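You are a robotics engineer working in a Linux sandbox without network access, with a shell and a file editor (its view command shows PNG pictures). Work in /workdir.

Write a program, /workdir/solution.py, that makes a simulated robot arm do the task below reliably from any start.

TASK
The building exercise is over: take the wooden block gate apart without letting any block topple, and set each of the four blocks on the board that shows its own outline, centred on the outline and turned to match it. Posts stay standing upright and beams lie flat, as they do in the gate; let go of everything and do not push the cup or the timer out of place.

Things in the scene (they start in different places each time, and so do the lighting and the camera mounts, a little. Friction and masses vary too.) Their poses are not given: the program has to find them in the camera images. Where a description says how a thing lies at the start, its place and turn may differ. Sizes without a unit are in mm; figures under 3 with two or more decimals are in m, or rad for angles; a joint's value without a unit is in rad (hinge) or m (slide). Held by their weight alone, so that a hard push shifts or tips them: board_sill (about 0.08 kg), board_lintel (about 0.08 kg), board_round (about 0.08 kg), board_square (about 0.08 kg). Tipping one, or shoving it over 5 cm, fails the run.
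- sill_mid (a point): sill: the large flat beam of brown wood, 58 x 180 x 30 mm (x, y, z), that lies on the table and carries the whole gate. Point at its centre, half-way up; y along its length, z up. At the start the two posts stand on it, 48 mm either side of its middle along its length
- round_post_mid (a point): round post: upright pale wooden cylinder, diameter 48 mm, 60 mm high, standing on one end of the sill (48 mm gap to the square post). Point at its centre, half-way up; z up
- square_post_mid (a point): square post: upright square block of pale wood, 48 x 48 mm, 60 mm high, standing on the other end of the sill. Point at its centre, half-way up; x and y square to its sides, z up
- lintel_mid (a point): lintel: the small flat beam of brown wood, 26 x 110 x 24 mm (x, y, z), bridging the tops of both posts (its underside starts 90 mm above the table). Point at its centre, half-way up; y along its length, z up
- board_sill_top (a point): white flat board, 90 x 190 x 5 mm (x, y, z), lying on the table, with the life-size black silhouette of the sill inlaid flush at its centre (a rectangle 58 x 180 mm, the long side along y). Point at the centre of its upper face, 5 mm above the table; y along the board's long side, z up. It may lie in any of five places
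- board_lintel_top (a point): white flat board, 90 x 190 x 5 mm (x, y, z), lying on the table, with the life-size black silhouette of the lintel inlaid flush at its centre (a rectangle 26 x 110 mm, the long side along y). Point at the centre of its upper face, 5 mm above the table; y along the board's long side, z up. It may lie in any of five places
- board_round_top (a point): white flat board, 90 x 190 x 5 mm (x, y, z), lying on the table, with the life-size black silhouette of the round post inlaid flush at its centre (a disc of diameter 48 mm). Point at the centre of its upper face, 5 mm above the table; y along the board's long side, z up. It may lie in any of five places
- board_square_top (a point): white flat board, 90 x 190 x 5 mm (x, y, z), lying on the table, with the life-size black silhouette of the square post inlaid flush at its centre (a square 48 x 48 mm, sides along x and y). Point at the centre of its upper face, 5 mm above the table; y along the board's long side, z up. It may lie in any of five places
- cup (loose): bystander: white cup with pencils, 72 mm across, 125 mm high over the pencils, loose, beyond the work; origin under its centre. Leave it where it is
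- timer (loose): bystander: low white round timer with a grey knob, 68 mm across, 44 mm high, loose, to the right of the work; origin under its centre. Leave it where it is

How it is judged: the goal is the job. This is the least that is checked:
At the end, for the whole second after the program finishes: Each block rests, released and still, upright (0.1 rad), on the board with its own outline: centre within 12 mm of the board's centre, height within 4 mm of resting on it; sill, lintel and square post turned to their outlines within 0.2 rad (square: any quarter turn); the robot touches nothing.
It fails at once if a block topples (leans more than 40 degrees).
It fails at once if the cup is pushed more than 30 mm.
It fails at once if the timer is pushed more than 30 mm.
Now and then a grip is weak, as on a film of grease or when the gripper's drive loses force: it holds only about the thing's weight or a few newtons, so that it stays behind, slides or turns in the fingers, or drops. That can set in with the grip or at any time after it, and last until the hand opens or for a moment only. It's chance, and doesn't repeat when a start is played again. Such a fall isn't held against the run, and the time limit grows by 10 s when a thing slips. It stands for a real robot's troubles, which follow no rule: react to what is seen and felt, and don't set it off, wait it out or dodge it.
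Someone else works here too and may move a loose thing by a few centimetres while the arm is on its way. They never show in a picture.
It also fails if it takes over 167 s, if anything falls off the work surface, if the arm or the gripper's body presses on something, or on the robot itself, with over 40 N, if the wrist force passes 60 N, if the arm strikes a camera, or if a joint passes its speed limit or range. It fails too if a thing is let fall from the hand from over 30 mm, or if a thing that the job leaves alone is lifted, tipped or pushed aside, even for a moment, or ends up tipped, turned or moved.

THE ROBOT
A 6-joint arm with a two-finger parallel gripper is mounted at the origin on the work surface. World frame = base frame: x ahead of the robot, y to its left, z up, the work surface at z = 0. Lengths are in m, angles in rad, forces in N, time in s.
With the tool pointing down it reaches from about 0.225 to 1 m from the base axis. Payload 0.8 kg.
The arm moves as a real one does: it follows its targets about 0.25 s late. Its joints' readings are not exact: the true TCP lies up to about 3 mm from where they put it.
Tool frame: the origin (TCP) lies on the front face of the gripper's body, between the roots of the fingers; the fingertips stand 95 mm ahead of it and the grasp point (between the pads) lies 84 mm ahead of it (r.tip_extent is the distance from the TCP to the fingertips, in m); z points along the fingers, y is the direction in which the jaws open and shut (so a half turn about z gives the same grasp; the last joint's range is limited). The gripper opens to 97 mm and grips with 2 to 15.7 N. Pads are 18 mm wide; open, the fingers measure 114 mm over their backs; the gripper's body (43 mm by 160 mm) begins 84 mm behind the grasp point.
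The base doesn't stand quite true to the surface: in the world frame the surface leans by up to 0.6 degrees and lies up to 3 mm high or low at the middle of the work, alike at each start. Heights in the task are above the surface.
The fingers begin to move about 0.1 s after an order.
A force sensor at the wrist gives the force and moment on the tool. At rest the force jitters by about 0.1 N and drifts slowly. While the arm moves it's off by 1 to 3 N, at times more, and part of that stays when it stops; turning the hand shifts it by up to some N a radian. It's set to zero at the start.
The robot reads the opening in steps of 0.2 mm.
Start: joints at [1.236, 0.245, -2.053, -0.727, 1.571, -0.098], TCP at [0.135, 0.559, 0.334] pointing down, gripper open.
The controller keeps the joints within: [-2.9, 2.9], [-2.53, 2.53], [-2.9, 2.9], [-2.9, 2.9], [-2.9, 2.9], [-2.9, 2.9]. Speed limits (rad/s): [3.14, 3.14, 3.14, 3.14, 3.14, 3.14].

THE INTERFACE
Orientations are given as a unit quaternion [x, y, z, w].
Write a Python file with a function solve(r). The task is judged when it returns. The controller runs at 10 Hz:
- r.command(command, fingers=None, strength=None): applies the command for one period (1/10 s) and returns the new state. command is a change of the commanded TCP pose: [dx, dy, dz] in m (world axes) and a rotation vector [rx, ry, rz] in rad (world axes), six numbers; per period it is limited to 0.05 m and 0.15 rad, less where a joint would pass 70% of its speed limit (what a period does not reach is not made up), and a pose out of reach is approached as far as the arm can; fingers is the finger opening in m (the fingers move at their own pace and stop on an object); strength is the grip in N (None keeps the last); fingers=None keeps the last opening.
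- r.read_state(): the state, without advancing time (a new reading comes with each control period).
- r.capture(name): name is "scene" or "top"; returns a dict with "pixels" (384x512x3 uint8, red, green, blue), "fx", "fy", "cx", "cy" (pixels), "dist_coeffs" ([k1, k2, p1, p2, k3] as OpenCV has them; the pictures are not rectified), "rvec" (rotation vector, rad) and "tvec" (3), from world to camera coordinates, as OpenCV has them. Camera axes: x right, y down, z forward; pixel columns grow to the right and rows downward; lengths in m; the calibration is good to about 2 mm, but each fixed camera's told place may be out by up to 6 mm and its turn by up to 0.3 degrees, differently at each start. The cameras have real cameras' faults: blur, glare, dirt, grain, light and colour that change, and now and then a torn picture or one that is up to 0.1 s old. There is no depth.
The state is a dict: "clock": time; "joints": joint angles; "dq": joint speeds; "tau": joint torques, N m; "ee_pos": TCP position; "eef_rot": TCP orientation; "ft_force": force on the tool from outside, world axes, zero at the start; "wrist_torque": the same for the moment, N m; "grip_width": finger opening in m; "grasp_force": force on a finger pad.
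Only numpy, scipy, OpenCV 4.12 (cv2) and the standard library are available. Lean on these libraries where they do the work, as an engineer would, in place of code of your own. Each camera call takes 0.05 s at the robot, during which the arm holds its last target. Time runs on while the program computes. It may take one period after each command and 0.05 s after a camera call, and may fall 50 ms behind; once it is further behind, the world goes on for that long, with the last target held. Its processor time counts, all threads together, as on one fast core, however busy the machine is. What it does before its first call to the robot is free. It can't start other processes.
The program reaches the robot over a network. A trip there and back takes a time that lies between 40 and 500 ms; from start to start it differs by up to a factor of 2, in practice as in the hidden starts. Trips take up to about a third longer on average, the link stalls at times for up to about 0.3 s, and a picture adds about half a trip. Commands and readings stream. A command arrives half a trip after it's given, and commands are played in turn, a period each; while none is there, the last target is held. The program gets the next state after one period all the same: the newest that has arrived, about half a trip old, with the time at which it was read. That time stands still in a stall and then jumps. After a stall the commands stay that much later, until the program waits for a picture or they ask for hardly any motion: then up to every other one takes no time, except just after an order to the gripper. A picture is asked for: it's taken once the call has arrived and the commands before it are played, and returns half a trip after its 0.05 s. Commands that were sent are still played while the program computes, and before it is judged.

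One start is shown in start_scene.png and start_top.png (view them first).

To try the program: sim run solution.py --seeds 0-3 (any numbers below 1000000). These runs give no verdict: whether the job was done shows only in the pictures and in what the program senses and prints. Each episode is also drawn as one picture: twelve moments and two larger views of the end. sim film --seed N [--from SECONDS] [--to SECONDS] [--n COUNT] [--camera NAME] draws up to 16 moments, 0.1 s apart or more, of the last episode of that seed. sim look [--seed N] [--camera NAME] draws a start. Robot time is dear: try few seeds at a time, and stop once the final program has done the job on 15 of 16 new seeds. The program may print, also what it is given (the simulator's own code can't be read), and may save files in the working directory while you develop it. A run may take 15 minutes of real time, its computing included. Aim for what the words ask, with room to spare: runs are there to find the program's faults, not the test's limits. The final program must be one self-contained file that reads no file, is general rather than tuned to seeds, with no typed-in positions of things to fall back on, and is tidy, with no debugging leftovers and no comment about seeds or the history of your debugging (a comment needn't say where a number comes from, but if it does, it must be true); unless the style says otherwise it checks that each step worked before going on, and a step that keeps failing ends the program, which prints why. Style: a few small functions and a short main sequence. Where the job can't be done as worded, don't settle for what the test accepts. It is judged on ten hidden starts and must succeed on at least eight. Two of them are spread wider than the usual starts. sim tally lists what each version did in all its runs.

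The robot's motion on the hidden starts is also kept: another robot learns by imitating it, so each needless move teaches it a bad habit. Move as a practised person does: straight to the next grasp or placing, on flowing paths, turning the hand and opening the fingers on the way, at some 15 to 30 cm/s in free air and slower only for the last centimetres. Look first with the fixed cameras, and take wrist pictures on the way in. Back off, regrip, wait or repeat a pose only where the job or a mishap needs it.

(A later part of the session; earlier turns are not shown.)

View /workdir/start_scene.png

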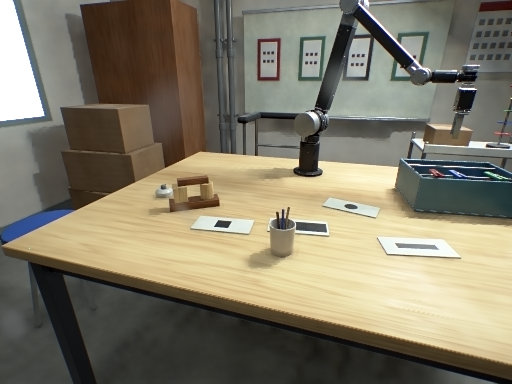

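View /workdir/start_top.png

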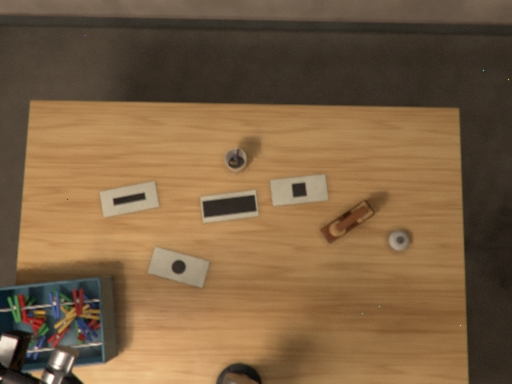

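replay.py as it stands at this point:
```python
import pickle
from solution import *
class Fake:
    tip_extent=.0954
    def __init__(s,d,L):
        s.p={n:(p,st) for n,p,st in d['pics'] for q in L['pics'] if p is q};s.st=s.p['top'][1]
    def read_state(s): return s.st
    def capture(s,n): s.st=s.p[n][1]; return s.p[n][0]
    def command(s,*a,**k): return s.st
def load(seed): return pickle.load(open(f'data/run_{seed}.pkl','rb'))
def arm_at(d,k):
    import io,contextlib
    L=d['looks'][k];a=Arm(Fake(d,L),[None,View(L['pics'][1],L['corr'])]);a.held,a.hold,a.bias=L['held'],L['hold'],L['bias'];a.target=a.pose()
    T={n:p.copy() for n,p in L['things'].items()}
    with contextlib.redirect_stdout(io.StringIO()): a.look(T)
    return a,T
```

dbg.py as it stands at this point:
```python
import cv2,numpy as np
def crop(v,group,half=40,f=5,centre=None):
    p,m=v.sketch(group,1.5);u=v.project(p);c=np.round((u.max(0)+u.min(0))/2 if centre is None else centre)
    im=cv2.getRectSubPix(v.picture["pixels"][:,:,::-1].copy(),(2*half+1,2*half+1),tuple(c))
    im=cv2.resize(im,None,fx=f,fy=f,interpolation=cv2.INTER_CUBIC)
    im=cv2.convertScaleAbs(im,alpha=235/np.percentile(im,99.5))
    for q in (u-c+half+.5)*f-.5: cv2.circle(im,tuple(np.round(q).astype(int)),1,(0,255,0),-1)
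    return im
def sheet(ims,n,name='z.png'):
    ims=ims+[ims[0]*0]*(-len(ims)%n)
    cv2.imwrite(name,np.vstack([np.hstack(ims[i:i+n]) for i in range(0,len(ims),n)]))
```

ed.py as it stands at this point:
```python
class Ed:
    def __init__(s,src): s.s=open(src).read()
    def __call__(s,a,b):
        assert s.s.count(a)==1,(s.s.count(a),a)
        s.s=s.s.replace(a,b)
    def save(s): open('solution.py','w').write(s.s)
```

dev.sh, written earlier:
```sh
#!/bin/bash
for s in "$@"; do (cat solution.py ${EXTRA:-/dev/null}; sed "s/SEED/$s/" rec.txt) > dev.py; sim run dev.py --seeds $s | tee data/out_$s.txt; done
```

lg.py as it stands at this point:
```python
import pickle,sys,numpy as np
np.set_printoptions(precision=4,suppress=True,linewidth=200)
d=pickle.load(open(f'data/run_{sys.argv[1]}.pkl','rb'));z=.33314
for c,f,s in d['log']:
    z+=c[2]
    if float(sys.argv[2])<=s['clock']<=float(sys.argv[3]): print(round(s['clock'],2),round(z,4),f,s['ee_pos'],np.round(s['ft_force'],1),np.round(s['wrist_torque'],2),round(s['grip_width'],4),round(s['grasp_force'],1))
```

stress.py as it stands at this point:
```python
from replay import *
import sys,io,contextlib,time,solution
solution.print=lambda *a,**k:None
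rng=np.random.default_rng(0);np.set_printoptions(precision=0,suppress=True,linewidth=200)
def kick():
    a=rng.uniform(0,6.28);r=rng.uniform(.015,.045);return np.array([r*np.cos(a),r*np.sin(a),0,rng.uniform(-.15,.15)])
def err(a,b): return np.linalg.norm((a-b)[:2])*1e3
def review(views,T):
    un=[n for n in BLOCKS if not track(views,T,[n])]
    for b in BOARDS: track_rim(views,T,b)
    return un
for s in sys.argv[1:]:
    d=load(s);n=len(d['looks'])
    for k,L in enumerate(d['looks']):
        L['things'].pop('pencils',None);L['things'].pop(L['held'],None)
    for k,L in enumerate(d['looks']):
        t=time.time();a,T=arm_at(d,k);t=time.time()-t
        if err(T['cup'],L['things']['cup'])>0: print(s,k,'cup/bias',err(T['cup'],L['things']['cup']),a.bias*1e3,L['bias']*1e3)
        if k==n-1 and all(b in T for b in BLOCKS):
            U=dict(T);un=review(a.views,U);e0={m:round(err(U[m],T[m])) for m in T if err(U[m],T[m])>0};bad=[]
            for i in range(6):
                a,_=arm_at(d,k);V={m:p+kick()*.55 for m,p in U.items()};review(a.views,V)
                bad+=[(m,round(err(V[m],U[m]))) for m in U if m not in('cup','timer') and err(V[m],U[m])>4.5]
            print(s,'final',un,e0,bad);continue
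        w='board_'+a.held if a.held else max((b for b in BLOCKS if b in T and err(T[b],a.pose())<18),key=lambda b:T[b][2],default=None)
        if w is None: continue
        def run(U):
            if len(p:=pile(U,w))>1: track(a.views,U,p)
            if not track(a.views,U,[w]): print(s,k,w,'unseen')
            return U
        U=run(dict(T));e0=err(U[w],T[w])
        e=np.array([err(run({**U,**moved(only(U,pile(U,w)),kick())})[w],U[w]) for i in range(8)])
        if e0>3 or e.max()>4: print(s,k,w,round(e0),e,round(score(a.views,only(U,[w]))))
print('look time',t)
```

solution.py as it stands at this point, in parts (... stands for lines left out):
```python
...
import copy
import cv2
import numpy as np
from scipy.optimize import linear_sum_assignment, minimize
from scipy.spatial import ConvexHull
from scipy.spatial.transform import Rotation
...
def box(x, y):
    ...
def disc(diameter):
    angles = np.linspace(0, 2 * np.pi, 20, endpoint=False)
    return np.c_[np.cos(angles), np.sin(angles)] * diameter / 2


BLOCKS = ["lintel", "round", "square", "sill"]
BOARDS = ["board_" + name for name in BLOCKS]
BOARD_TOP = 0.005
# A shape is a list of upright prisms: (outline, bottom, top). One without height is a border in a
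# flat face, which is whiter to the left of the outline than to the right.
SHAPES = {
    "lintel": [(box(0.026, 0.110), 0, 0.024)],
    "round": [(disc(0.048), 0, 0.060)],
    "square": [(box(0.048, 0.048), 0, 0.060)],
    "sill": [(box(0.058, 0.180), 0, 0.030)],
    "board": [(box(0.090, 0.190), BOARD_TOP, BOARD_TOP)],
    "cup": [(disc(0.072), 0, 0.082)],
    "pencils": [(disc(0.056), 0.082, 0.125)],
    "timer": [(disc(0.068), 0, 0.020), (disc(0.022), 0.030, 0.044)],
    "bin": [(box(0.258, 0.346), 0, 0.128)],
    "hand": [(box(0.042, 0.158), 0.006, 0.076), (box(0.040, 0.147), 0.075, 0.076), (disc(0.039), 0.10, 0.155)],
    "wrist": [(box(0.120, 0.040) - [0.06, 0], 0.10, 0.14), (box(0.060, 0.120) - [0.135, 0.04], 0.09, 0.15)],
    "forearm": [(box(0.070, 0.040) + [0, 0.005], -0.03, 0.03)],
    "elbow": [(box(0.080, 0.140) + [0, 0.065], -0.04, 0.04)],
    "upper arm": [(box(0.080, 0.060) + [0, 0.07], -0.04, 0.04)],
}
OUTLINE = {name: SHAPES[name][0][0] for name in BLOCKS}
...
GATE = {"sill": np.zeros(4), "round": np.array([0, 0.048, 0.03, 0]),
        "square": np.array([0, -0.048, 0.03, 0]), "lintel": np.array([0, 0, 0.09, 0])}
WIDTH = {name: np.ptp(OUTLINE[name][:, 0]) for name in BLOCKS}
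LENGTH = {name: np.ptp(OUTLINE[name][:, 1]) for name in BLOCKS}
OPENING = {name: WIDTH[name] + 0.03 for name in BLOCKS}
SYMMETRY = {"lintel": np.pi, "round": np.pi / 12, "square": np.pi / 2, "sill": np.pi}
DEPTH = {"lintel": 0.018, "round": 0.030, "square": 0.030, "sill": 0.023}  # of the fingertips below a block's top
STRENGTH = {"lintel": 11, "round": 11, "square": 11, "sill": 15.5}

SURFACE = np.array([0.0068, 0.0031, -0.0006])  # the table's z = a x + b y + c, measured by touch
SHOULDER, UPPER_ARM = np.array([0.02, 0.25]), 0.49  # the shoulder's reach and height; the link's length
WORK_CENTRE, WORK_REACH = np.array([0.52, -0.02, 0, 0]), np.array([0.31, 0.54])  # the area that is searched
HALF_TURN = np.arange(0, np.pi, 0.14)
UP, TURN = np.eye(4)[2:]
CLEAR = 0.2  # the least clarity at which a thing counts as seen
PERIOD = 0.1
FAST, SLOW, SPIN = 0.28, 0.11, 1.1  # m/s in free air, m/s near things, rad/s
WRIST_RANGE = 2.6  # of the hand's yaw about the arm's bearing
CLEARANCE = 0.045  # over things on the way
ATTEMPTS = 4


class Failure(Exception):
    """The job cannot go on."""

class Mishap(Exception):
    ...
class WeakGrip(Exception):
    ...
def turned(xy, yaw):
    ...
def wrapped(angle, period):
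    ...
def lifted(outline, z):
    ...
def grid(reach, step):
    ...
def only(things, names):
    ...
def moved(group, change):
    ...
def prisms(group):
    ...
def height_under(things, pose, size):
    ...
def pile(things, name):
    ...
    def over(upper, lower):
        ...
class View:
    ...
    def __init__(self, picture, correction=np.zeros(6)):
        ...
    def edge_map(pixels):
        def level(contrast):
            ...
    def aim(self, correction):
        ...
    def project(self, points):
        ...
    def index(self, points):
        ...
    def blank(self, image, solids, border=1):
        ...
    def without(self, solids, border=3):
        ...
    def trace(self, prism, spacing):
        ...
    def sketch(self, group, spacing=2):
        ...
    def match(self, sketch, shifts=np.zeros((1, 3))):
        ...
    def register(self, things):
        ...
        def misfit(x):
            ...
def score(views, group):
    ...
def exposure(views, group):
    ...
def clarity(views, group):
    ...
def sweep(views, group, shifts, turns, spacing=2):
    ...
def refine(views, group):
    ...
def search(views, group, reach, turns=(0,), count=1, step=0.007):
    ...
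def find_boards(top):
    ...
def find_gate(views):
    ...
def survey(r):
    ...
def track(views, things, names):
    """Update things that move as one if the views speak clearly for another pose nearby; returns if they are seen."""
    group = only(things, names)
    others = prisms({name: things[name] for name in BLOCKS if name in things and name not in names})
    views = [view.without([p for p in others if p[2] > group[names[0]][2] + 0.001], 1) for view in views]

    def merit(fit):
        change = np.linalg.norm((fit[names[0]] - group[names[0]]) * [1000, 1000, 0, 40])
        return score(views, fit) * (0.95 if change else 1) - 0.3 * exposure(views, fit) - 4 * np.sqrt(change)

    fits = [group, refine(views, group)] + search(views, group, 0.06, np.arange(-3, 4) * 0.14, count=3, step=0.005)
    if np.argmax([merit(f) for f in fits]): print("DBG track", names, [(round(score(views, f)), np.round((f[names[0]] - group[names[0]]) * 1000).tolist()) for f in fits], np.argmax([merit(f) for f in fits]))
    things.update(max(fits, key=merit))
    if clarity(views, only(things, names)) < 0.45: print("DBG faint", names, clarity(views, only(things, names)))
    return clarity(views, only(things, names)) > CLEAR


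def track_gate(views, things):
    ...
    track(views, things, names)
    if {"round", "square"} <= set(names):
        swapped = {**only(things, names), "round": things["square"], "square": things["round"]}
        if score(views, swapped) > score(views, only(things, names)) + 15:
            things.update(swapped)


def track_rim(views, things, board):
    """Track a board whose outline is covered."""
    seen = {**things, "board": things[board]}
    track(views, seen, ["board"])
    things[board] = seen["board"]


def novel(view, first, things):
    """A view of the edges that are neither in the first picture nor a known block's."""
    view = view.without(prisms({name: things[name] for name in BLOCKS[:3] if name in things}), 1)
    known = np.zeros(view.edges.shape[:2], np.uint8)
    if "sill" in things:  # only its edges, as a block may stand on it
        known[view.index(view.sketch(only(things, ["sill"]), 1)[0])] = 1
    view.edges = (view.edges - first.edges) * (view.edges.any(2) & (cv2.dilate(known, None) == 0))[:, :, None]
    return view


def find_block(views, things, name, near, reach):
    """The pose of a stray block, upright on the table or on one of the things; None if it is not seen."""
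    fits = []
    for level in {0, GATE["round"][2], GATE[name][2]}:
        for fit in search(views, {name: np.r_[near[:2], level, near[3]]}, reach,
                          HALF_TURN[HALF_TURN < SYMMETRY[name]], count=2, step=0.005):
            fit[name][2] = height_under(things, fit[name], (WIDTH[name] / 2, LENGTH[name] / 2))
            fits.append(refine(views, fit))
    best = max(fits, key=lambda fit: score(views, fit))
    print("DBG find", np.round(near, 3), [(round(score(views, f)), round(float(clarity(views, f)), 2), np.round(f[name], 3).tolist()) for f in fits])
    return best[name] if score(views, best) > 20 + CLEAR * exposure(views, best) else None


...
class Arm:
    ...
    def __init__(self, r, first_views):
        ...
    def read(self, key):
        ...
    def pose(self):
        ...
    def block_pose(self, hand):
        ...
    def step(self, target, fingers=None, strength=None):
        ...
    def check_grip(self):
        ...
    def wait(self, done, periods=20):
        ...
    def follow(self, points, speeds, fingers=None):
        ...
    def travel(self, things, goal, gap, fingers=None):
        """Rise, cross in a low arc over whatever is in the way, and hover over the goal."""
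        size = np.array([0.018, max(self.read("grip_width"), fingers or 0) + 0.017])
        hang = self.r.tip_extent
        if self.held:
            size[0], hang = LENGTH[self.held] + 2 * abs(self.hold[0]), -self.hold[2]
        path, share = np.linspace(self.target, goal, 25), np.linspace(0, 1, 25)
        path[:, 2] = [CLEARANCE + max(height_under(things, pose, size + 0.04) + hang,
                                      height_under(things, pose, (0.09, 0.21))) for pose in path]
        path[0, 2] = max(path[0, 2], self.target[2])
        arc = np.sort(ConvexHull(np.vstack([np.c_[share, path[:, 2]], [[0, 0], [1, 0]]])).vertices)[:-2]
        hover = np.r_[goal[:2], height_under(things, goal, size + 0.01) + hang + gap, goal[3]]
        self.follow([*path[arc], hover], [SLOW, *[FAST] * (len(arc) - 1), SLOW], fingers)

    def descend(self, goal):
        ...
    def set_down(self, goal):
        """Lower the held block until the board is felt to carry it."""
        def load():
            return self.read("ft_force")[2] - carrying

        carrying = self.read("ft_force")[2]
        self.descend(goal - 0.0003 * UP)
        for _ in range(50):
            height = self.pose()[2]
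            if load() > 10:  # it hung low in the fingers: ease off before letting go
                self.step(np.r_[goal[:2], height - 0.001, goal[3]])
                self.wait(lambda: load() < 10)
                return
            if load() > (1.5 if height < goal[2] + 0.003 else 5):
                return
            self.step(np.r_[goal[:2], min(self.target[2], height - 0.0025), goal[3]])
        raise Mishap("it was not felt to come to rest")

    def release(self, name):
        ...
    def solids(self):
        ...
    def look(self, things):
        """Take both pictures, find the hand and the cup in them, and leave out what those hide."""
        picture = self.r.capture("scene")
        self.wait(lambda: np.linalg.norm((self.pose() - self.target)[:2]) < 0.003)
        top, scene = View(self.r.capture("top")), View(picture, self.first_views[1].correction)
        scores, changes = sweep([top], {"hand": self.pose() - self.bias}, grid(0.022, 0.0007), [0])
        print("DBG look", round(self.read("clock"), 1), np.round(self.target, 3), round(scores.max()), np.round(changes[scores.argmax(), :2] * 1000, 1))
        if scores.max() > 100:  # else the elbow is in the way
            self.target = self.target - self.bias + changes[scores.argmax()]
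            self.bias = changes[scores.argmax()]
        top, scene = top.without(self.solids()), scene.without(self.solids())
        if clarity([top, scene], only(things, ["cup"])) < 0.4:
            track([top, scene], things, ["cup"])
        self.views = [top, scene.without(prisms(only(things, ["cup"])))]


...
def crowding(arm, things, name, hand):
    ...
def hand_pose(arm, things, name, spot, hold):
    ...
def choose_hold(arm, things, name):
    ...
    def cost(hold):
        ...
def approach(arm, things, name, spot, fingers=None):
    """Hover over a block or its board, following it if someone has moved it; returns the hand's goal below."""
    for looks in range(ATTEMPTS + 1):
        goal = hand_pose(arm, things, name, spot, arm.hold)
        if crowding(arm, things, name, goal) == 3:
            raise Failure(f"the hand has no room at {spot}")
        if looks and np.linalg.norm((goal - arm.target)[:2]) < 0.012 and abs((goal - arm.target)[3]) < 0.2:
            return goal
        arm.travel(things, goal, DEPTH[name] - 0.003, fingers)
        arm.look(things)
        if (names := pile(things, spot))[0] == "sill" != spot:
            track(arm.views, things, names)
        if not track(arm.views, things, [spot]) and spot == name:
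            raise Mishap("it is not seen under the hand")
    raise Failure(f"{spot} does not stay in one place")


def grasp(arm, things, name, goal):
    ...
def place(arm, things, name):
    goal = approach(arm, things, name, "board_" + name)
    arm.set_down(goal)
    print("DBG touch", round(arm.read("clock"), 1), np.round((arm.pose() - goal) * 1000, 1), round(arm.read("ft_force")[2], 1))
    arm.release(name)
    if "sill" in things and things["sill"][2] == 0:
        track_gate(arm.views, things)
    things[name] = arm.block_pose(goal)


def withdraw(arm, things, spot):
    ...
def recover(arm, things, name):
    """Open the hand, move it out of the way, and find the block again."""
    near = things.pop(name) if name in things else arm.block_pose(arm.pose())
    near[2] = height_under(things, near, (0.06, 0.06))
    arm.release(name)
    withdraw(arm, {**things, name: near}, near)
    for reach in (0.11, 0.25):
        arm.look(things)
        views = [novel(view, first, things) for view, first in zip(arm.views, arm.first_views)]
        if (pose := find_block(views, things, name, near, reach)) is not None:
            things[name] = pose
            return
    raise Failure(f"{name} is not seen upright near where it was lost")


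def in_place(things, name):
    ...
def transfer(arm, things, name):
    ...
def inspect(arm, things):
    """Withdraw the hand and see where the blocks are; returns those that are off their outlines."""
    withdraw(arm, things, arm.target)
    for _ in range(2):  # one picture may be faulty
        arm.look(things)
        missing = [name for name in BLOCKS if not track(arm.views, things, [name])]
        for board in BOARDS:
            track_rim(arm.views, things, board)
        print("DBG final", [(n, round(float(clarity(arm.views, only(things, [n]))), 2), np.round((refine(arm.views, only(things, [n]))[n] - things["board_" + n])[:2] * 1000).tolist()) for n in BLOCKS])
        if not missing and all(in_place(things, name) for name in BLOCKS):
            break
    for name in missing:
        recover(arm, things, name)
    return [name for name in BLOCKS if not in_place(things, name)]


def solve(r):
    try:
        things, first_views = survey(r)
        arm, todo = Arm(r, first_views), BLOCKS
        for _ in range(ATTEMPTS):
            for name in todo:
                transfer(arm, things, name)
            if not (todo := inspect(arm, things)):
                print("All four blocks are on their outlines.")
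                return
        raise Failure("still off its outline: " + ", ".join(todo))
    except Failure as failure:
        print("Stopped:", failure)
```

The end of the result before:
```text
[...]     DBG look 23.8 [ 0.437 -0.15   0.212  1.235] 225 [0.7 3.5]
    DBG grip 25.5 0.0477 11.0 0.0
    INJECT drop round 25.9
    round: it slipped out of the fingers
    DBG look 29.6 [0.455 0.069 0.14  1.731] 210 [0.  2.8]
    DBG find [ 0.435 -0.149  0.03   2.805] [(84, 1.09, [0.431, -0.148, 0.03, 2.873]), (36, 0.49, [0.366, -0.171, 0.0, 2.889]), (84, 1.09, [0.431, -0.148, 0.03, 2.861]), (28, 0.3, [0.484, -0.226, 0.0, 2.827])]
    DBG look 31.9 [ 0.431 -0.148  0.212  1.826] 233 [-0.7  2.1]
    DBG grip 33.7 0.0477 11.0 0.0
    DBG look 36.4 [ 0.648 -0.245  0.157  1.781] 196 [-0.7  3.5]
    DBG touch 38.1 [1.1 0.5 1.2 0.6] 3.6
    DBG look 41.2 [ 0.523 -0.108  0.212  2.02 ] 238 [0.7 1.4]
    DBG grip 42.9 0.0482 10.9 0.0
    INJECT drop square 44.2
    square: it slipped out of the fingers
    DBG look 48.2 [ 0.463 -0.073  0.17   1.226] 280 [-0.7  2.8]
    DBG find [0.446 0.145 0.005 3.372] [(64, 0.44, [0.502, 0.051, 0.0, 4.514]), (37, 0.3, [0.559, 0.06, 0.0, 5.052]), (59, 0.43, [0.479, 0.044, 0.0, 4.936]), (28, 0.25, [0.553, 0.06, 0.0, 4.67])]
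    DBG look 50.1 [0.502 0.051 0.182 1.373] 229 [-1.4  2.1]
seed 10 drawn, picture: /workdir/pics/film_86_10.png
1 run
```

```bash
cd /workdir; cat > t13.py <<'E'
from replay import *
from dbg import *
d=load(10);ims=[]
g={'square':np.array([0.502, 0.051, 0.0, 4.514])}
for k in (-2,-1):
    L=d['looks'][k]
    ims+=[crop(View(L['pics'][0]),g,35,6),crop(View(L['pics'][1],L['corr']),g,35,6)]
sheet(ims,4)
E
python3 t13.py; python3 lg.py 10 43 45.3
```

View /workdir/z.png

```text
43.03 0.1589 None [ 0.5226 -0.109   0.1593] [-1.  -0.4  2.4] [ 0.04  0.1  -0.02] 0.0482 10.9
43.15 0.1626 None [ 0.5226 -0.109   0.1593] [-1.4 -0.2  3.6] [ 0.06  0.21 -0.01] 0.0482 10.9
43.23 0.1699 None [ 0.5226 -0.109   0.1593] [-1.6 -0.2  4. ] [ 0.06  0.23 -0.04] 0.0482 10.9
43.33 0.18 None [ 0.5226 -0.109   0.1593] [-1.5 -0.2  4.1] [ 0.08  0.24 -0.01] 0.0482 10.9
43.46 0.1902 None [ 0.5226 -0.109   0.1593] [ 1.5 -1.1  6.5] [-0.07 -0.42 -0.02] 0.0482 10.9
43.56 0.1978 None [ 0.5211 -0.1085  0.1602] [-0.5 -0.6 -1.4] [ 0.02  0.   -0.02] 0.0482 10.9
43.66 0.2017 None [ 0.5203 -0.1083  0.1672] [-0.6 -0.6 -1.5] [ 0.01 -0.01 -0.03] 0.0482 10.9
43.75 0.2025 None [ 0.5197 -0.1074  0.1765] [ 0.2 -1.  -0.7] [-0.   -0.02 -0.  ] 0.0482 10.9
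43.85 0.2013 None [ 0.5196 -0.104   0.1873] [ 0.  -0.8 -1.2] [-0.02  0.02  0.  ] 0.0482 10.9
43.95 0.1991 None [ 0.52   -0.0959  0.1973] [ 0.4 -0.2 -0.4] [-0.05 -0.06 -0.01] 0.0482 10.9
44.05 0.1962 None [ 0.5159 -0.0808  0.202 ] [-0.6 -1.1 -1. ] [-0.03 -0.03 -0.04] 0.0482 10.9
44.15 0.1931 None [ 0.5089 -0.0598  0.2029] [-0.1 -0.5 -1.1] [-0.01 -0.   -0.02] 0.0482 10.9
44.24 0.1901 None [ 0.502  -0.0377  0.2026] [-0.6 -0.6 -0.6] [-0.   -0.02 -0.  ] 0.0482 10.9
44.34 0.187 0.051000000000000004 [ 0.494 -0.012  0.201] [-1.3 -1.3 -0.5] [-0.   -0.01 -0.03] 0.0482 10.9
44.45 0.1838 None [0.4851 0.0164 0.1983] [-0.3 -1.4 -0.4] [ 0.02 -0.   -0.02] 0.0482 10.9
44.56 0.1797 None [0.476  0.045  0.1958] [ 0.1 -0.2 -0. ] [ 0.   -0.02 -0.02] 0.0492 0.0
44.66 0.174 0 [0.468  0.0715 0.1946] [ 1.5 -0.3  0.6] [-0.   -0.   -0.01] 0.0507 0.0
44.74 0.1677 None [0.4613 0.0936 0.1939] [ 0.1 -1.   1.5] [ 0.   -0.02 -0.01] 0.0509 0.0
44.81 0.1629 None [0.4558 0.1108 0.1922] [ 1.4 -0.   0.3] [ 0.03 -0.   -0.01] 0.0509 0.0
44.95 0.1607 None [0.4453 0.1432 0.1867] [-0.1  0.2 -0.9] [ 0.04  0.02 -0.  ] 0.0396 0.0
45.05 0.1607 0.078 [0.4398 0.1595 0.1815] [-0.5  0.1  0.4] [0.03 0.   0.01] 0.0253 0.0
45.15 0.1607 None [0.4364 0.1693 0.1759] [-0.2  0.   0.3] [ 0.03 -0.   -0.02] 0.0106 0.0
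45.24 0.1607 None [0.4342 0.1735 0.1703] [-0.9 -0.3  0.1] [ 0.01 -0.   -0.01] 0.0022 0.0
```

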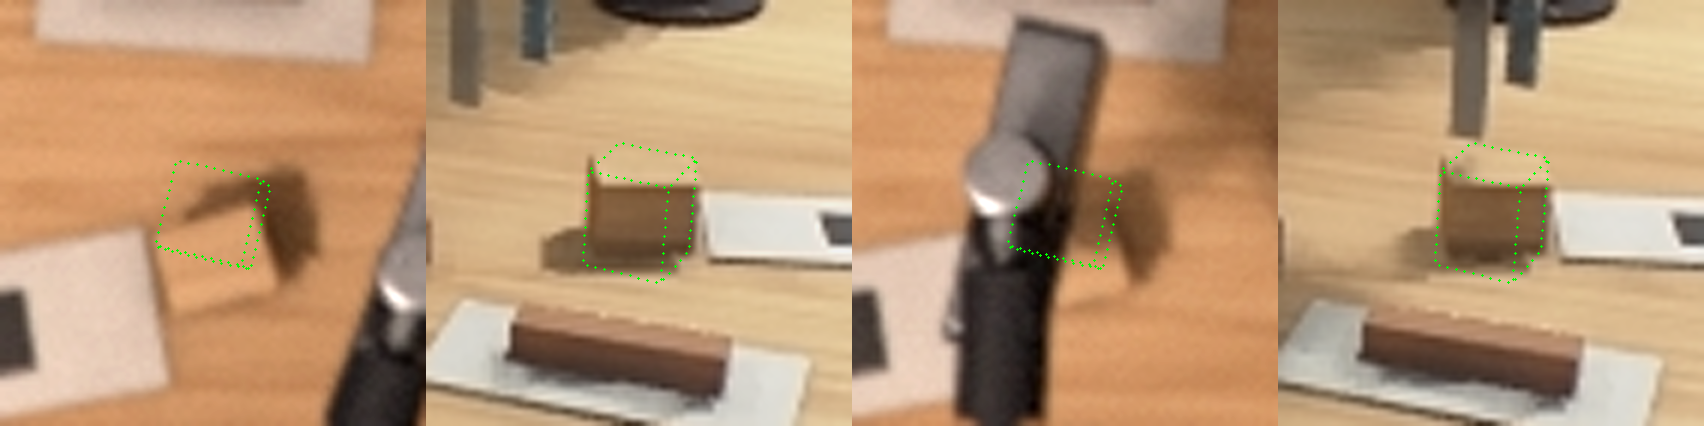

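```bash
cd /workdir; cp solution.py v11.py; cp data/run_10.pkl data/run_10i.pkl; cat > edit11.py <<'E'
from ed import Ed
rep=Ed('v11.py')
rep('''    "board": [(box''','''    "fallen post": [(box(0.048, 0.060), 0, 0.048)],\n    "board": [(box''')
rep('''    return best[name] if score(views, best) > 20''','''    if name in ("round", "square"):
        fallen = search(views, {"fallen post": best[name]}, 0.04, HALF_TURN, step=0.004)[0]
        print("DBG fallen", score(views, fallen), score(views, best))
        if score(views, fallen) > 1.1 * score(views, best):
            return None
    return best[name] if score(views, best) > 20''')
rep.save()
E
python3 edit11.py; cat > t14.py <<'E'
from replay import *
d=load('10i');a,T=arm_at(d,-2);g=only(d['looks'][0]['things'],GATE)
F=[View(d['pics'][0][1]).without(prisms(g)),View(d['pics'][1][1],d['looks'][0]['corr']).without(prisms(g))]
print(find_block([novel(v,f,T) for v,f in zip(a.views,F)],T,'square',np.array([0.446,0.145,0.005,3.372]),.11))
E
python3 t14.py
cat > inj2.txt <<'E'


_place = place
_off = dict(lintel=(0, -.02), round=(.011, 0), square=(-.09, 0), sill=(0, .014))
_sd = Arm.set_down
def set_down(self, goal):
    if self.held in _off:
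        o = np.r_[_off.pop(self.held), 0, 0]; print('INJECT offset', self.held, o)
        self.follow([self.target + o], SLOW); goal = goal + o
    _sd(self, goal)
Arm.set_down = set_down
E
EXTRA=inj2.txt ./dev.sh 12 | grep -v 'look\|touch' | cut -c1-330
```

```text
DBG find [0.446 0.145 0.005 3.372] [(64, 0.44, [0.502, 0.051, 0.0, 4.514]), (36, 0.3, [0.561, 0.056, 0.0, 4.962]), (60, 0.43, [0.479, 0.045, 0.0, 4.996]), (28, 0.25, [0.553, 0.06, 0.0, 4.67])]
DBG fallen 95.73304 63.831635
None
seed 12: ran (82.33 s, 4.04 s of it while the program computed)
  peaks (forces smoothed over 0.04 s; joint_speed as a share of its limit): {'wrist_N': 8.74, 'joint_speed': 0.33}
  printed:
    DBG survey [1.37 0.75 1.41]
    DBG grip 7.3 0.0258 11.0 0.0
    INJECT offset lintel [ 0.   -0.02  0.    0.  ]
    DBG grip 18.7 0.0477 11.0 0.0
    INJECT offset round [0.011 0.    0.    0.   ]
    DBG grip 28.6 0.048 11.0 0.0
    INJECT offset square [-0.09  0.    0.    0.  ]
    DBG grip 42.0 0.0581 15.4 0.0
    INJECT offset sill [0.    0.014 0.    0.   ]
    DBG track ['lintel'] [(173, [0.0, 0.0, 0.0, 0.0]), (176, [-1.0, -3.0, 0.0, 24.0]), (201, [0.0, -20.0, 0.0, 10.0]), (140, [29.0, 6.0, 0.0, 0.0]), (108, [-31.0, 12.0, 0.0, -10.0])] 2
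    DBG track ['round'] [(92, [0.0, 0.0, 0.0, 0.0]), (141, [10.0, -2.0, 0.0, -24.0]), (141, [10.0, -2.0, 0.0, 36.0]), (48, [22.0, 57.0, 0.0, -24.0]), (42, [20.0, -51.0, 0.0, 326.0])] 1
    DBG faint ['square'] 0.43319574
    DBG track ['sill'] [(391, [0.0, 0.0, 0.0, 0.0]), (469, [1.0, 14.0, 0.0, -10.0]), (508, [2.0, 18.0, 0.0, 0.0]), (300, [-7.0, -26.0, 0.0, -10.0]), (250, [60.0, 6.0, 0.0, -24.0])] 2
    DBG final [('lintel', 1.12, [0.0, -20.0]), ('round', 0.96, [10.0, -2.0]), ('square', 0.43, [-9.0, 4.0]), ('sill', 1.33, [2.0, 18.0])]
    DBG faint ['square'] 0.44159827
    DBG final [('lintel', 1.11, [0.0, -20.0]), ('round', 0.98, [11.0, -2.0]), ('square', 0.44, [-9.0, 3.0]), ('sill', 1.32, [2.0, 18.0])]
    DBG grip 56.3 0.0261 11.0 0.0
    DBG grip 65.8 0.0477 11.0 0.0
    DBG grip 74.1 0.0581 15.5 0.0
    DBG faint ['square'] 0.444596
    DBG final [('lintel', 1.21, [0.0, 0.0]), ('round', 1.1, [-1.0, 1.0]), ('square', 0.44, [-9.0, 4.0]), ('sill', 1.36, [0.0, 1.0])]
    All four blocks are on their outlines.
seed 12 drawn, picture: /workdir/pics/film_87_12.png
1 run
```

```bash
cd /workdir; cp solution.py v12.py; cat > edit12.py <<'E'
from ed import Ed
rep=Ed('v12.py')
rep('score(views, fit) * (0.95 if change else 1) - 0.3','score(views, fit) - 0.3')
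rep('returns if they are seen."""','returns their clarity."""')
rep('    return clarity(views, only(things, names)) > CLEAR\n','    return clarity(views, only(things, names))\n')
rep('if not track(arm.views, things, [spot]) and spot == name:','if track(arm.views, things, [spot]) < CLEAR and spot == name:')
rep('if not track(arm.views, things, [name])]','if track(arm.views, things, [name]) < CLEAR_ON_BOARD]')
rep('''CLEAR = 0.2  # the least clarity at which a thing counts as seen\n''','''CLEAR = 0.2  # the least clarity at which a block counts as seen
CLEAR_ON_BOARD = 0.55  # more there, as the bare outline shows some of the same edges\n''')
rep.save()
E
python3 edit12.py; sed -i "s/if not track(views,T,\[n\])\]/if track(views,T,[n])<.55]/; s/if not track(a.views,U,\[w\]):/if track(a.views,U,[w])<.2:/; s/('cup','timer')/('cup','timer','bin')/" stress.py
OMP_NUM_THREADS=1 python3 stress.py 9 57 & OMP_NUM_THREADS=1 python3 stress.py 17 12 & OMP_NUM_THREADS=1 python3 stress.py 3 5 6 7 | grep -v final; wait
cat > prof.py <<'E'
import pickle,sys,numpy as np,cv2
d=pickle.load(open(f'data/run_{sys.argv[1]}.pkl','rb'))
S=sorted({s['clock']:s for s in [x[2] for x in d['log']]+[x[2] for x in d['pics']]}.items())
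t=np.array([a for a,_ in S]);p=np.array([s['ee_pos'] for _,s in S]);w=np.array([s['grip_width'] for _,s in S])
v=np.linalg.norm(np.diff(p,axis=0),axis=1)/np.diff(t);idle=(v<.01)&(np.abs(np.diff(w))<.001)
print('idle',np.diff(t)[idle].sum(),'of',t[-1])
im=np.full((500,1900,3),255,np.uint8);k=1900/t[-1]
for x,y,c in((t[1:],v*1300,(0,0,255)),(t,p[:,2]*1300,(255,0,0)),(t,w*1300,(0,150,0))): cv2.polylines(im,[np.int32(np.c_[x*k,490-y])],False,c)
for i in range(int(t[-1])): cv2.line(im,(int(i*k),492),(int(i*k),499),(0,0,0))
cv2.imwrite('z.png',im)
E
python3 prof.py 17
```

View /workdir/z.png

```text
9 7 board_sill 21 [0. 0. 0. 0. 0. 0. 0. 0.] 193
9 final [] {'board_sill': 1, 'sill': 3} []
57 final [] {'lintel': 2, 'sill': 2} [('square', 5)]
look time 0.03328657150268555
17 final [] {'board_lintel': 1, 'board_sill': 2, 'square': 1, 'sill': 2} []
12 final ['square'] {} [('square', 14), ('square', 10), ('square', 10), ('square', 10)]
look time 0.041622161865234375
look time 0.04215574264526367
idle 15.517100000000017 of 45.525
```

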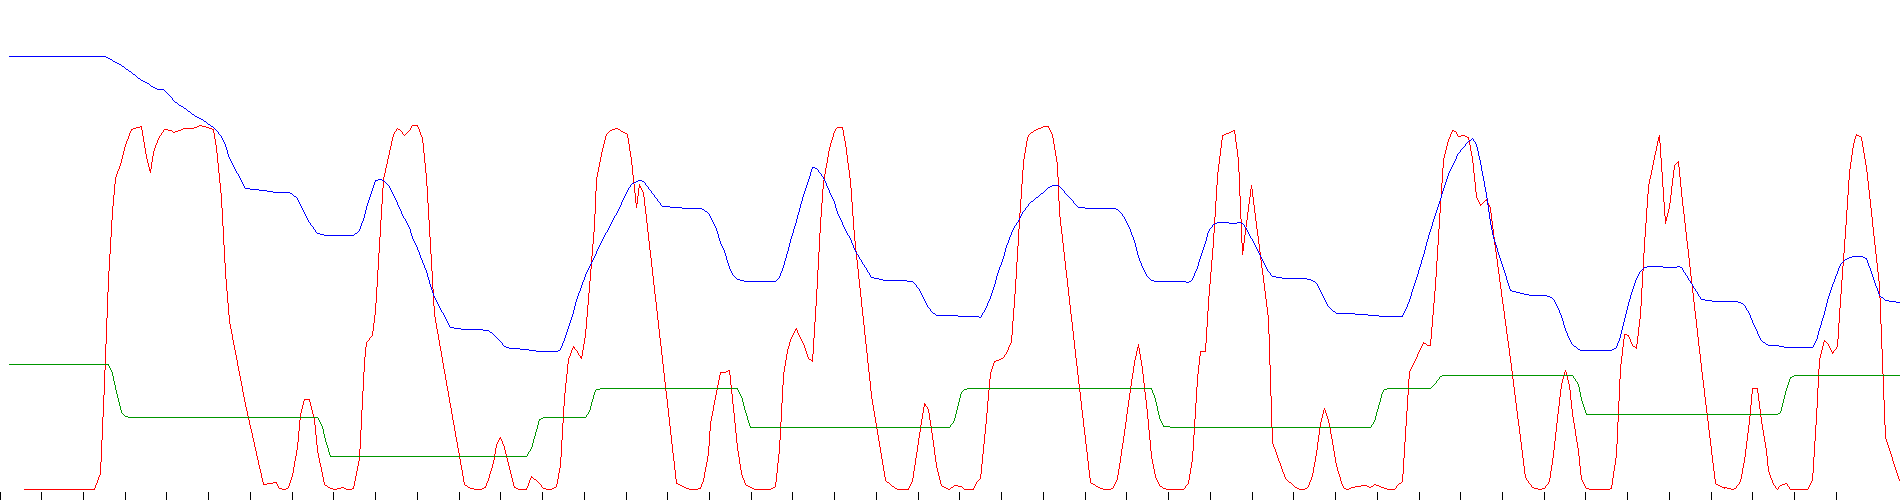

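```bash
cd /workdir; cat > t15.py <<'E'
import pickle,glob,cv2,numpy as np
out=[];N=0
for f in sorted(glob.glob('data/run_*.pkl')):
    d=pickle.load(open(f,'rb'))
    for cam in('top','scene'):
        P=[p['pixels'] for n,p,s in d['pics'] if n==cam]
        G=np.array([cv2.Sobel(cv2.GaussianBlur(np.log(p.astype(np.float32).mean(2)+10),(0,0),1),-1,1,0) for p in P]);M=np.median(G,0)
        for k,g in enumerate(G):
            N+=1
            c=np.array([(np.roll(g,s,1)*M).reshape(24,-1).sum(1) for s in range(-30,31)]).argmax(0)-30
            if (np.abs(c[7:20] if cam=='top' else c)>0).sum()>=3: print(f,cam,k,c);out.append(P[k][:,:,::-1])
print(N,len(out))
if out: cv2.imwrite('z.png',np.hstack(out[:4]))
E
python3 t15.py 2>&1 | tail -30
```

```text
332 0
```

```bash
cd /workdir; cp solution.py v13.py; cat > edit13.py <<'E'
from ed import Ed
rep=Ed('v13.py')
rep('goal - 0.0003 * UP','goal - 0.0008 * UP')
rep('if load() > 10:','if load() > 13:');rep('load() < 10','load() < 13')
rep('''    arm.release(name)
    if "sill" in things and things["sill"][2] == 0:
        track_gate(arm.views, things)
''','''    if "sill" in things and things["sill"][2] == 0:
        arm.step(arm.target, OPENING[name])
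        track_gate(arm.views, things)  # while the fingers open
    arm.release(name)
''')
rep('''        if (names := pile(things, spot))[0] == "sill" != spot:
            track(arm.views, things, names)''','''        if things[spot][2] > BOARD_TOP:  # part of the gate, which may have moved as a whole
            track(arm.views, things, pile(things, spot))''')
rep('''        path[:, 2] = [CLEARANCE''','''        path[:, :2] *= np.maximum(1, NEAREST / np.linalg.norm(path[:, :2], axis=1, keepdims=True))
        path[:, 2] = [CLEARANCE''')
rep('''        hover = np.r_''','''        path[:, 2] = np.interp(share, share[arc], path[arc, 2])
        hover = np.r_''')
rep('[*path[arc], hover], [SLOW, *[FAST] * (len(arc) - 1), SLOW]','[*path, hover], [SLOW, *[FAST] * (len(path) - 1), SLOW]')
rep('''CLEARANCE = 0.045''','''NEAREST = 0.3  # that a path comes to the base's axis\nCLEARANCE = 0.045''')
rep('''        self.wait(lambda: np.linalg.norm((self.pose() - self.target)[:2]) < 0.003)
''','''        if not self.wait(lambda: np.linalg.norm((self.pose() - self.target)[:2]) < 0.003):
            self.target = self.pose()  # the controller has cut a command short
''')
rep('''                print("All four blocks are on their outlines.")''','''                worst = max(np.linalg.norm((things[name] - things["board_" + name])[:2]) for name in BLOCKS)
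                print(f"All four blocks are seen on their outlines, at most {1000 * worst:.0f} mm off centre.")''')
open('dbg_solution.py','w').write(rep.s)
rep.s=''.join(l for l in rep.s.splitlines(True) if 'DBG' not in l)
rep.save()
E
python3 edit13.py; wc -l solution.py; awk 'length>120' solution.py; sim run solution.py --seeds 100-103
```

```text
661 solution.py
seed 100: ran (49.89 s, 2.31 s of it while the program computed)
  peaks (forces smoothed over 0.04 s; joint_speed as a share of its limit): {'wrist_N': 11.66, 'joint_speed': 0.33}
  printed:
    All four blocks are seen on their outlines, at most 2 mm off centre.
seed 101: ran (54.57 s, 2.35 s of it while the program computed)
  peaks (forces smoothed over 0.04 s; joint_speed as a share of its limit): {'wrist_N': 19.94, 'joint_speed': 0.26}
  printed:
    lintel: the grip is weak
    round: the grip is weak
    All four blocks are seen on their outlines, at most 2 mm off centre.
seed 102: ran (47.92 s, 2.28 s of it while the program computed)
  peaks (forces smoothed over 0.04 s; joint_speed as a share of its limit): {'wrist_N': 24.99, 'joint_speed': 0.23}; upsets: ['board_sill was moved 26 mm at 7.6 s']
  printed:
    All four blocks are seen on their outlines, at most 2 mm off centre.
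seed 103: ran (89.97 s, 5.2 s of it while the program computed)
  peaks (forces smoothed over 0.04 s; joint_speed as a share of its limit): {'wrist_N': 13.6, 'joint_speed': 0.29}; upsets: ['board_sill was moved 18 mm at 3.1 s']
  printed:
    Stopped: still off its outline: sill
seed 100 drawn, picture: /workdir/pics/film_91_100.png
seed 101 drawn, picture: /workdir/pics/film_91_101.png
seed 102 drawn, picture: /workdir/pics/film_91_102.png
seed 103 drawn, picture: /workdir/pics/film_91_103.png
4 run
```

View /workdir/pics/film_91_103.png

```bash
cd /workdir; sed -i 's/cat solution.py/cat dbg_solution.py/' dev.sh; ./dev.sh 103 | cut -c1-300
```

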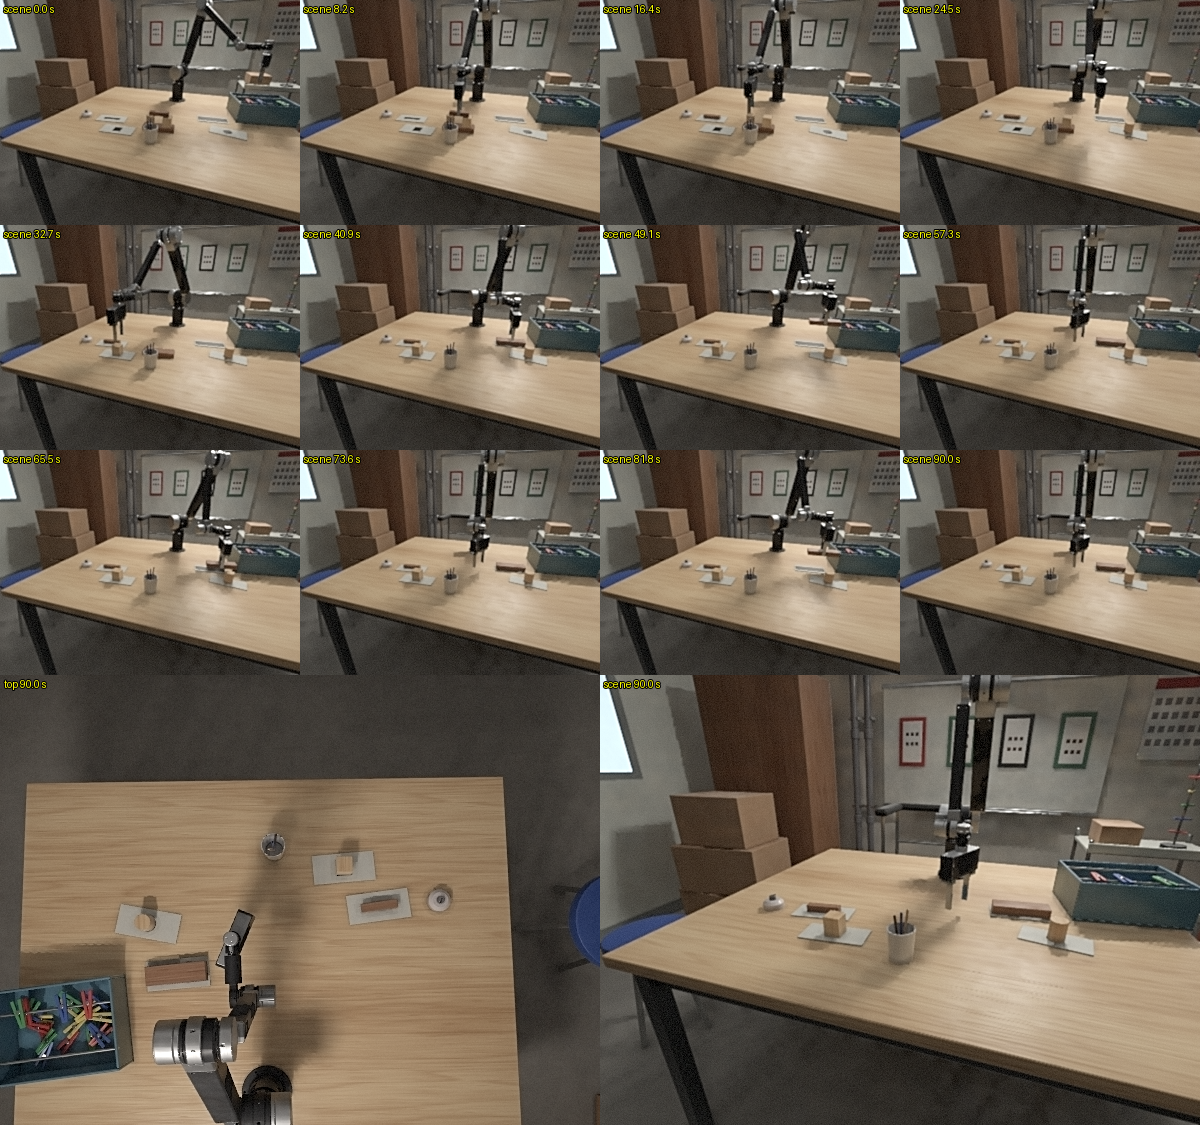

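```text
seed 103: ran (75.22 s, 4.75 s of it while the program computed)
  peaks (forces smoothed over 0.04 s; joint_speed as a share of its limit): {'wrist_N': 14.94, 'joint_speed': 0.29}; upsets: ['board_sill was moved 18 mm at 3.0 s']
  printed:
    DBG survey [1.23 0.9  1.1 ]
    DBG look 5.5 [ 0.593 -0.007  0.224  1.661] 190 [-1.4 14.7]
    DBG track ['lintel'] [(113, [0.0, 0.0, 0.0, 0.0]), (125, [3.0, 1.0, 0.0, 14.0]), (125, [3.0, 1.0, 0.0, 26.0]), (65, [8.0, -41.0, 0.0, 214.0]), (63, [-50.0, -12.0, 0.0, 74.0])] 2
    DBG look 7.2 [ 0.596 -0.006  0.224  1.687] 186 [ 0.7 11.9]
    DBG grip 8.8 0.0261 11.0 0.0
    DBG look 11.8 [ 0.546 -0.332  0.121  1.687] 205 [ 2.1 14.7]
    DBG touch 12.9 [ 0.5  0.1  1.  -0. ] 2.1
    DBG track ['sill', 'round', 'square'] [(468, [0.0, 0.0, 0.0, 0.0]), (473, [-1.0, -1.0, 0.0, -10.0]), (473, [-1.0, -1.0, 0.0, -10.0]), (174, [-5.0, 47.0, 0.0, 10.0]), (135, [5.0, -49.0, 0.0, 90.0])] 1
    DBG look 15.9 [ 0.596 -0.055  0.212  1.651] 158 [ 0.  11.9]
    DBG grip 17.6 0.0477 11.0 0.0
    DBG look 20.9 [0.502 0.371 0.157 1.641] 242 [-1.4 12.6]
    DBG touch 22.0 [-0.3  1.5  1.4  1.1] 1.8
    DBG track ['sill', 'square'] [(327, [0.0, 0.0, 0.0, 0.0]), (330, [1.0, 0.0, 0.0, 24.0]), (330, [1.0, 0.0, 0.0, 24.0]), (137, [-4.0, 43.0, 0.0, 60.0]), (103, [-55.0, -9.0, 0.0, 10.0])] 1
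    DBG look 25.5 [0.588 0.041 0.212 1.675] 208 [ 0.  14.7]
    DBG grip 27.2 0.0497 10.5 0.0
    DBG look 29.7 [ 0.666 -0.228  0.157  1.651] 212 [ 0.  14.7]
    DBG touch 31.3 [ 1.3 -0.3  1.2  0. ] 0.8
    DBG track ['sill'] [(247, [0.0, 0.0, 0.0, 0.0]), (250, [0.0, -1.0, 0.0, -14.0]), (250, [0.0, -1.0, 0.0, -14.0]), (164, [-5.0, 62.0, 0.0, -34.0]), (133, [-63.0, -4.0, 0.0, -84.0])] 1
    DBG look 34.4 [ 0.593 -0.008  0.145  1.661] 174 [ 0. 14.]
    DBG track ['board_sill'] [(402, [0.0, 0.0, 0.0, 0.0]), (418, [-2.0, -1.0, 0.0, 0.0]), (523, [0.0, -18.0, 0.0, 0.0]), (389, [-3.0, 19.0, 0.0, 0.0]), (214, [67.0, 47.0, 0.0, 46.0])] 2
    DBG grip 35.9 0.0581 15.4 0.0
    DBG look 38.8 [0.35  0.279 0.127 1.651] 208 [-1.4 11.9]
    DBG touch 39.9 [-0.7 -0.2  1.1  0.1] 9.0
    DBG look 43.0 [0.44  0.081 0.14  1.159] 191 [ 0.  14.7]
    DBG track ['sill'] [(345, [0.0, 0.0, 0.0, 0.0]), (363, [3.0, 1.0, 0.0, 10.0]), (363, [3.0, 1.0, 0.0, 10.0]), (219, [6.0, -36.0, 0.0, 0.0]), (211, [61.0, 1.0, 0.0, -10.0])] 1
    DBG track ['board'] [(60, [0.0, 0.0, 0.0, 0.0]), (70, [0.0, -14.0, 0.0, -10.0]), (110, [-6.0, 61.0, 0.0, 14.0]), (72, [1.0, -24.0, 0.0, -10.0]), (49, [-51.0, 54.0, 0.0, -186.0])] 2
    DBG final [('lintel', 0.97, [1.0, 1.0]), ('round', 0.99, [0.0, 1.0]), ('square', 0.84, [2.0, 1.0]), ('sill', 1.17, [9.0, -61.0])]
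    DBG look 43.8 [0.441 0.084 0.14  1.159] 220 [ 0. 14.]
    DBG final [('lintel', 0.97, [1.0, 2.0]), ('round', 0.99, [0.0, 1.0]), ('square', 0.85, [2.0, 1.0]), ('sill', 1.17, [9.0, -61.0])]
    DBG look 46.1 [0.352 0.28  0.15  1.661] 216 [-1.4 11.9]
    DBG grip 47.8 0.0581 15.4 0.0
    DBG look 51.1 [0.343 0.34  0.127 1.665] 243 [-1.4 12.6]
    DBG track ['board_sill'] [(82, [0.0, 0.0, 0.0, 0.0]), (136, [4.0, -14.0, 0.0, -10.0]), (304, [7.0, -62.0, 0.0, -14.0]), (161, [5.0, -24.0, 0.0, -24.0]), (80, [-0.0, 50.0, 0.0, -46.0])] 2
    DBG look 54.3 [0.35  0.279 0.127 1.651] 193 [-1.4 12.6]
    DBG touch 55.4 [-0.3  0.1  1.1  0. ] 8.8
    DBG look 58.2 [0.44  0.08  0.14  1.159] 214 [ 0.  14.7]
    DBG track ['sill'] [(339, [0.0, 0.0, 0.0, 0.0]), (358, [3.0, 0.0, 0.0, 0.0]), (358, [3.0, 0.0, 0.0, 0.0]), (214, [6.0, -36.0, 0.0, 0.0]), (208, [60.0, 3.0, 0.0, -14.0])] 1
    DBG track ['board'] [(60, [0.0, 0.0, 0.0, 0.0]), (77, [-2.0, 5.0, 0.0, 0.0]), (118, [-7.0, 61.0, 0.0, 10.0]), (82, [0.0, -33.0, 0.0, -24.0]), (49, [-55.0, 52.0, 0.0, -256.0])] 2
    DBG final [('lintel', 0.97, [1.0, 2.0]), ('round', 0.99, [0.0, 1.0]), ('square', 0.85, [2.0, 1.0]), ('sill', 1.15, [9.0, -61.0])]
    DBG look 59.0 [0.442 0.083 0.14  1.159] 202 [ 0.7 14.7]
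    DBG final [('lintel', 0.97, [1.0, 2.0]), ('round', 0.99, [0.0, 1.0]), ('square', 0.84, [2.0, 1.0]), ('sill', 1.16, [9.0, -61.0])]
    DBG look 61.4 [0.353 0.279 0.15  1.651] 204 [-0.7 11.9]
    DBG grip 62.9 0.0581 16.0 0.0
    DBG look 66.3 [0.343 0.34  0.127 1.661] 254 [-1.4 12.6]
    DBG track ['board_sill'] [(86, [0.0, 0.0, 0.0, 0.0]), (139, [4.0, -14.0, 0.0, -10.0]), (306, [7.0, -61.0, 0.0, -10.0]), (164, [4.0, -24.0, 0.0, -14.0]), (87, [-0.0, 30.0, 0.0, -10.0])] 2
    DBG look 69.6 [0.35  0.279 0.127 1.651] 190 [-1.4 12.6]
    DBG track ['board_sill'] [(152, [0.0, 0.0, 0.0, 0.0]), (153, [1.0, 1.0, 0.0, -10.0]), (153, [1.0, 1.0, 0.0, -10.0]), (135, [5.0, -50.0, 0.0, -10.0]), (105, [-6.0, 60.0, 0.0, 24.0])] 1
    DBG touch 70.6 [-1.6 -1.3  1.2 -0.1] 6.6
    DBG look 73.5 [0.442 0.082 0.14  1.151] 215 [ 0.  15.4]
    DBG track ['sill'] [(346, [0.0, 0.0, 0.0, 0.0]), (357, [2.0, -1.0, 0.0, 10.0]), (357, [2.0, -1.0, 0.0, 10.0]), (217, [4.0, -36.0, 0.0, 10.0]), (210, [59.0, 0.0, 0.0, -24.0])] 1
    DBG track ['board'] [(42, [0.0, 0.0, 0.0, 0.0]), (81, [-3.0, 3.0, 0.0, 10.0]), (103, [-6.0, 44.0, 0.0, 14.0]), (83, [-1.0, -34.0, 0.0, -14.0]), (65, [-50.0, 55.0, 0.0, -46.0])] 1
    DBG final [('lintel', 0.97, [1.0, 2.0]), ('round', 0.99, [0.0, 1.0]), ('square', 0.84, [2.0, 1.0]), ('sill', 1.15, [5.0, -4.0])]
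    All four blocks are seen on their outlines, at most 6 mm off centre.
seed 103 drawn, picture: /workdir/pics/film_92_103.png
1 run
```

```bash
cd /workdir; cp dbg_solution.py v14.py; cat > edit14.py <<'E'
from ed import Ed
rep=Ed('v14.py');s=rep.s
rep(s[s.index('def track_rim('):s.index('def novel(')],'')
rep('track_rim(arm.views, things, board)','track(arm.views, things, [board])')
rep('+ 0.001], 1) for view in views]\n','''+ 0.001]) for view in views]
    expected = 0.6 if names[0] in BOARDS else 0.3  # edges fainter than this count against a pose
''')
rep('- 0.3 * exposure(views, fit)','- expected * exposure(views, fit)')
open('dbg_solution.py','w').write(rep.s)
rep.s=''.join(l for l in rep.s.splitlines(True) if 'DBG' not in l)
rep.save()
E
python3 edit14.py; cat > t16.py <<'E'
from replay import *
np.set_printoptions(precision=0,suppress=True,linewidth=200)
for s,ks in ((9,[-1]),(57,[-1]),(17,[-1]),(12,[8,9,-1]),(103,[9,10,14,15,-1]),(0,[-1]),(2,[-1]),(3,[-1]),(4,[-1]),(5,[-1]),(6,[-1]),(7,[-1])):
    d=load(s)
    for k in ks:
        d['looks'][k]['things'].pop('pencils',None)
        a,T=arm_at(d,k)
        if s==103: T['board_sill']=np.array([.35,.279,0,1.651-np.pi/2])
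        c=[round(float(track(a.views,T,[n])),2) for n in BLOCKS];U=dict(T)
        for b in BOARDS: track(a.views,U,[b])
        V={**T,**{'board_'+n:T[n]*[1,1,0,0]+T['board_'+n]*TURN for n in BLOCKS}}
        for b in BOARDS: track(a.views,V,[b])
        vs=[v.without(prisms(only(T,BLOCKS))) for v in a.views];g=only(T,['board_sill'])
        m=lambda f:round(score(vs,f)-.6*exposure(vs,f))
        print(s,k,c,np.array([np.linalg.norm((U[b]-T[b])[:2])*1e3 for b in BOARDS]),np.array([np.linalg.norm((V[b]-T[b])[:2])*1e3 for b in BOARDS]),m(g),[(m(f),round(np.linalg.norm((f['board_sill']-g['board_sill'])[:2])*1e3)) for f in search(vs,g,.06,np.arange(-3,4)*.14,3,.005)])
E
sed -i 's/track_rim(views,T,b)/track(views,T,[b])/' stress.py; OMP_NUM_THREADS=1 python3 t16.py & OMP_NUM_THREADS=1 python3 stress.py 9 57 17 2| grep -v final &  OMP_NUM_THREADS=1 python3 stress.py 3 5 6 7 | grep -v final; wait
```

```text
9 -1 [0.94, 0.85, 0.73, 1.0] [0. 0. 0. 2.] [0. 0. 0. 3.] 58 [(65, 2), (-24, 40), (-8, 43)]
57 -1 [1.21, 0.99, 0.83, 1.3] [0. 0. 0. 0.] [0. 0. 0. 2.] 74 [(75, 1), (-22, 39), (-86, 98)]
17 -1 [1.08, 1.04, 0.94, 1.14] [1. 0. 0. 0.] [1. 0. 0. 0.] 66 [(68, 3), (-1, 41), (45, 36)]
12 8 [1.12, 0.96, 0.43, 1.33] [0. 0. 0. 0.] [0. 1. 0. 1.] 139 [(137, 1), (40, 36), (-27, 56)]
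12 9 [1.11, 0.98, 0.44, 1.32] [0. 0. 0. 0.] [0. 1. 0. 1.] 142 [(140, 1), (45, 36), (-14, 56)]
12 -1 [1.23, 1.1, 0.44, 1.36] [0. 0. 0. 0.] [0. 0. 0. 0.] 118 [(117, 3), (13, 39), (36, 37)]
103 9 [1.06, 1.0, 0.83, 1.17] [0. 0. 0. 2.] [0. 0. 0. 2.] 35 [(7, 10), (-2, 43), (-69, 43)]
103 10 [1.06, 1.0, 0.83, 1.18] [0. 0. 0. 2.] [0. 0. 0. 2.] 36 [(6, 10), (-2, 43), (-68, 44)]
103 14 [1.06, 1.0, 0.83, 1.15] [0. 0. 0. 1.] [0. 0. 0. 1.] 40 [(49, 1), (-21, 61), (-67, 40)]
103 15 [1.06, 1.02, 0.83, 1.16] [0. 0. 0. 1.] [0. 0. 0. 1.] 41 [(51, 1), (-20, 61), (-76, 42)]
103 -1 [1.06, 1.02, 0.83, 1.15] [0. 0. 0. 1.] [0. 0. 0. 1.] 43 [(52, 1), (-20, 61), (-67, 41)]
0 -1 [1.15, 1.06, 0.89, 1.1] [0. 2. 0. 0.] [0. 2. 1. 1.] 33 [(36, 1), (-67, 73), (-86, 94)]
2 -1 [1.07, 0.86, 0.8, 1.16] [0. 0. 0. 4.] [1. 1. 0. 4.] 35 [(51, 4), (-39, 41), (-109, 71)]
3 -1 [1.1, 1.0, 0.84, 1.22] [0. 0. 0. 0.] [ 0.  0.  0. 10.] -36 [(-108, 66), (-81, 35), (-80, 69)]
4 -1 [1.09, 0.83, 0.94, 1.18] [0. 0. 0. 0.] [0. 0. 0. 3.] 35 [(33, 2), (-123, 70), (-68, 42)]
5 -1 [1.1, 0.96, 0.8, 1.09] [0. 0. 0. 0.] [0. 0. 0. 0.] 18 [(9, 4), (-99, 68), (-165, 73)]
6 -1 [1.0, 0.9, 0.85, 1.15] [0. 0. 0. 0.] [0. 0. 0. 2.] 33 [(-82, 86), (26, 3), (-85, 66)]
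7 -1 [1.19, 1.0, 0.84, 1.23] [0. 0. 0. 0.] [1. 0. 0. 4.] 46 [(40, 4), (-68, 68), (-126, 88)]
look time 0.040871620178222656
9 7 board_sill 21 [0. 0. 0. 0. 0. 0. 0. 0.] 193
2 7 board_sill 19 [1. 0. 0. 0. 0. 0. 0. 0.] 313
look time 0.04222440719604492
```

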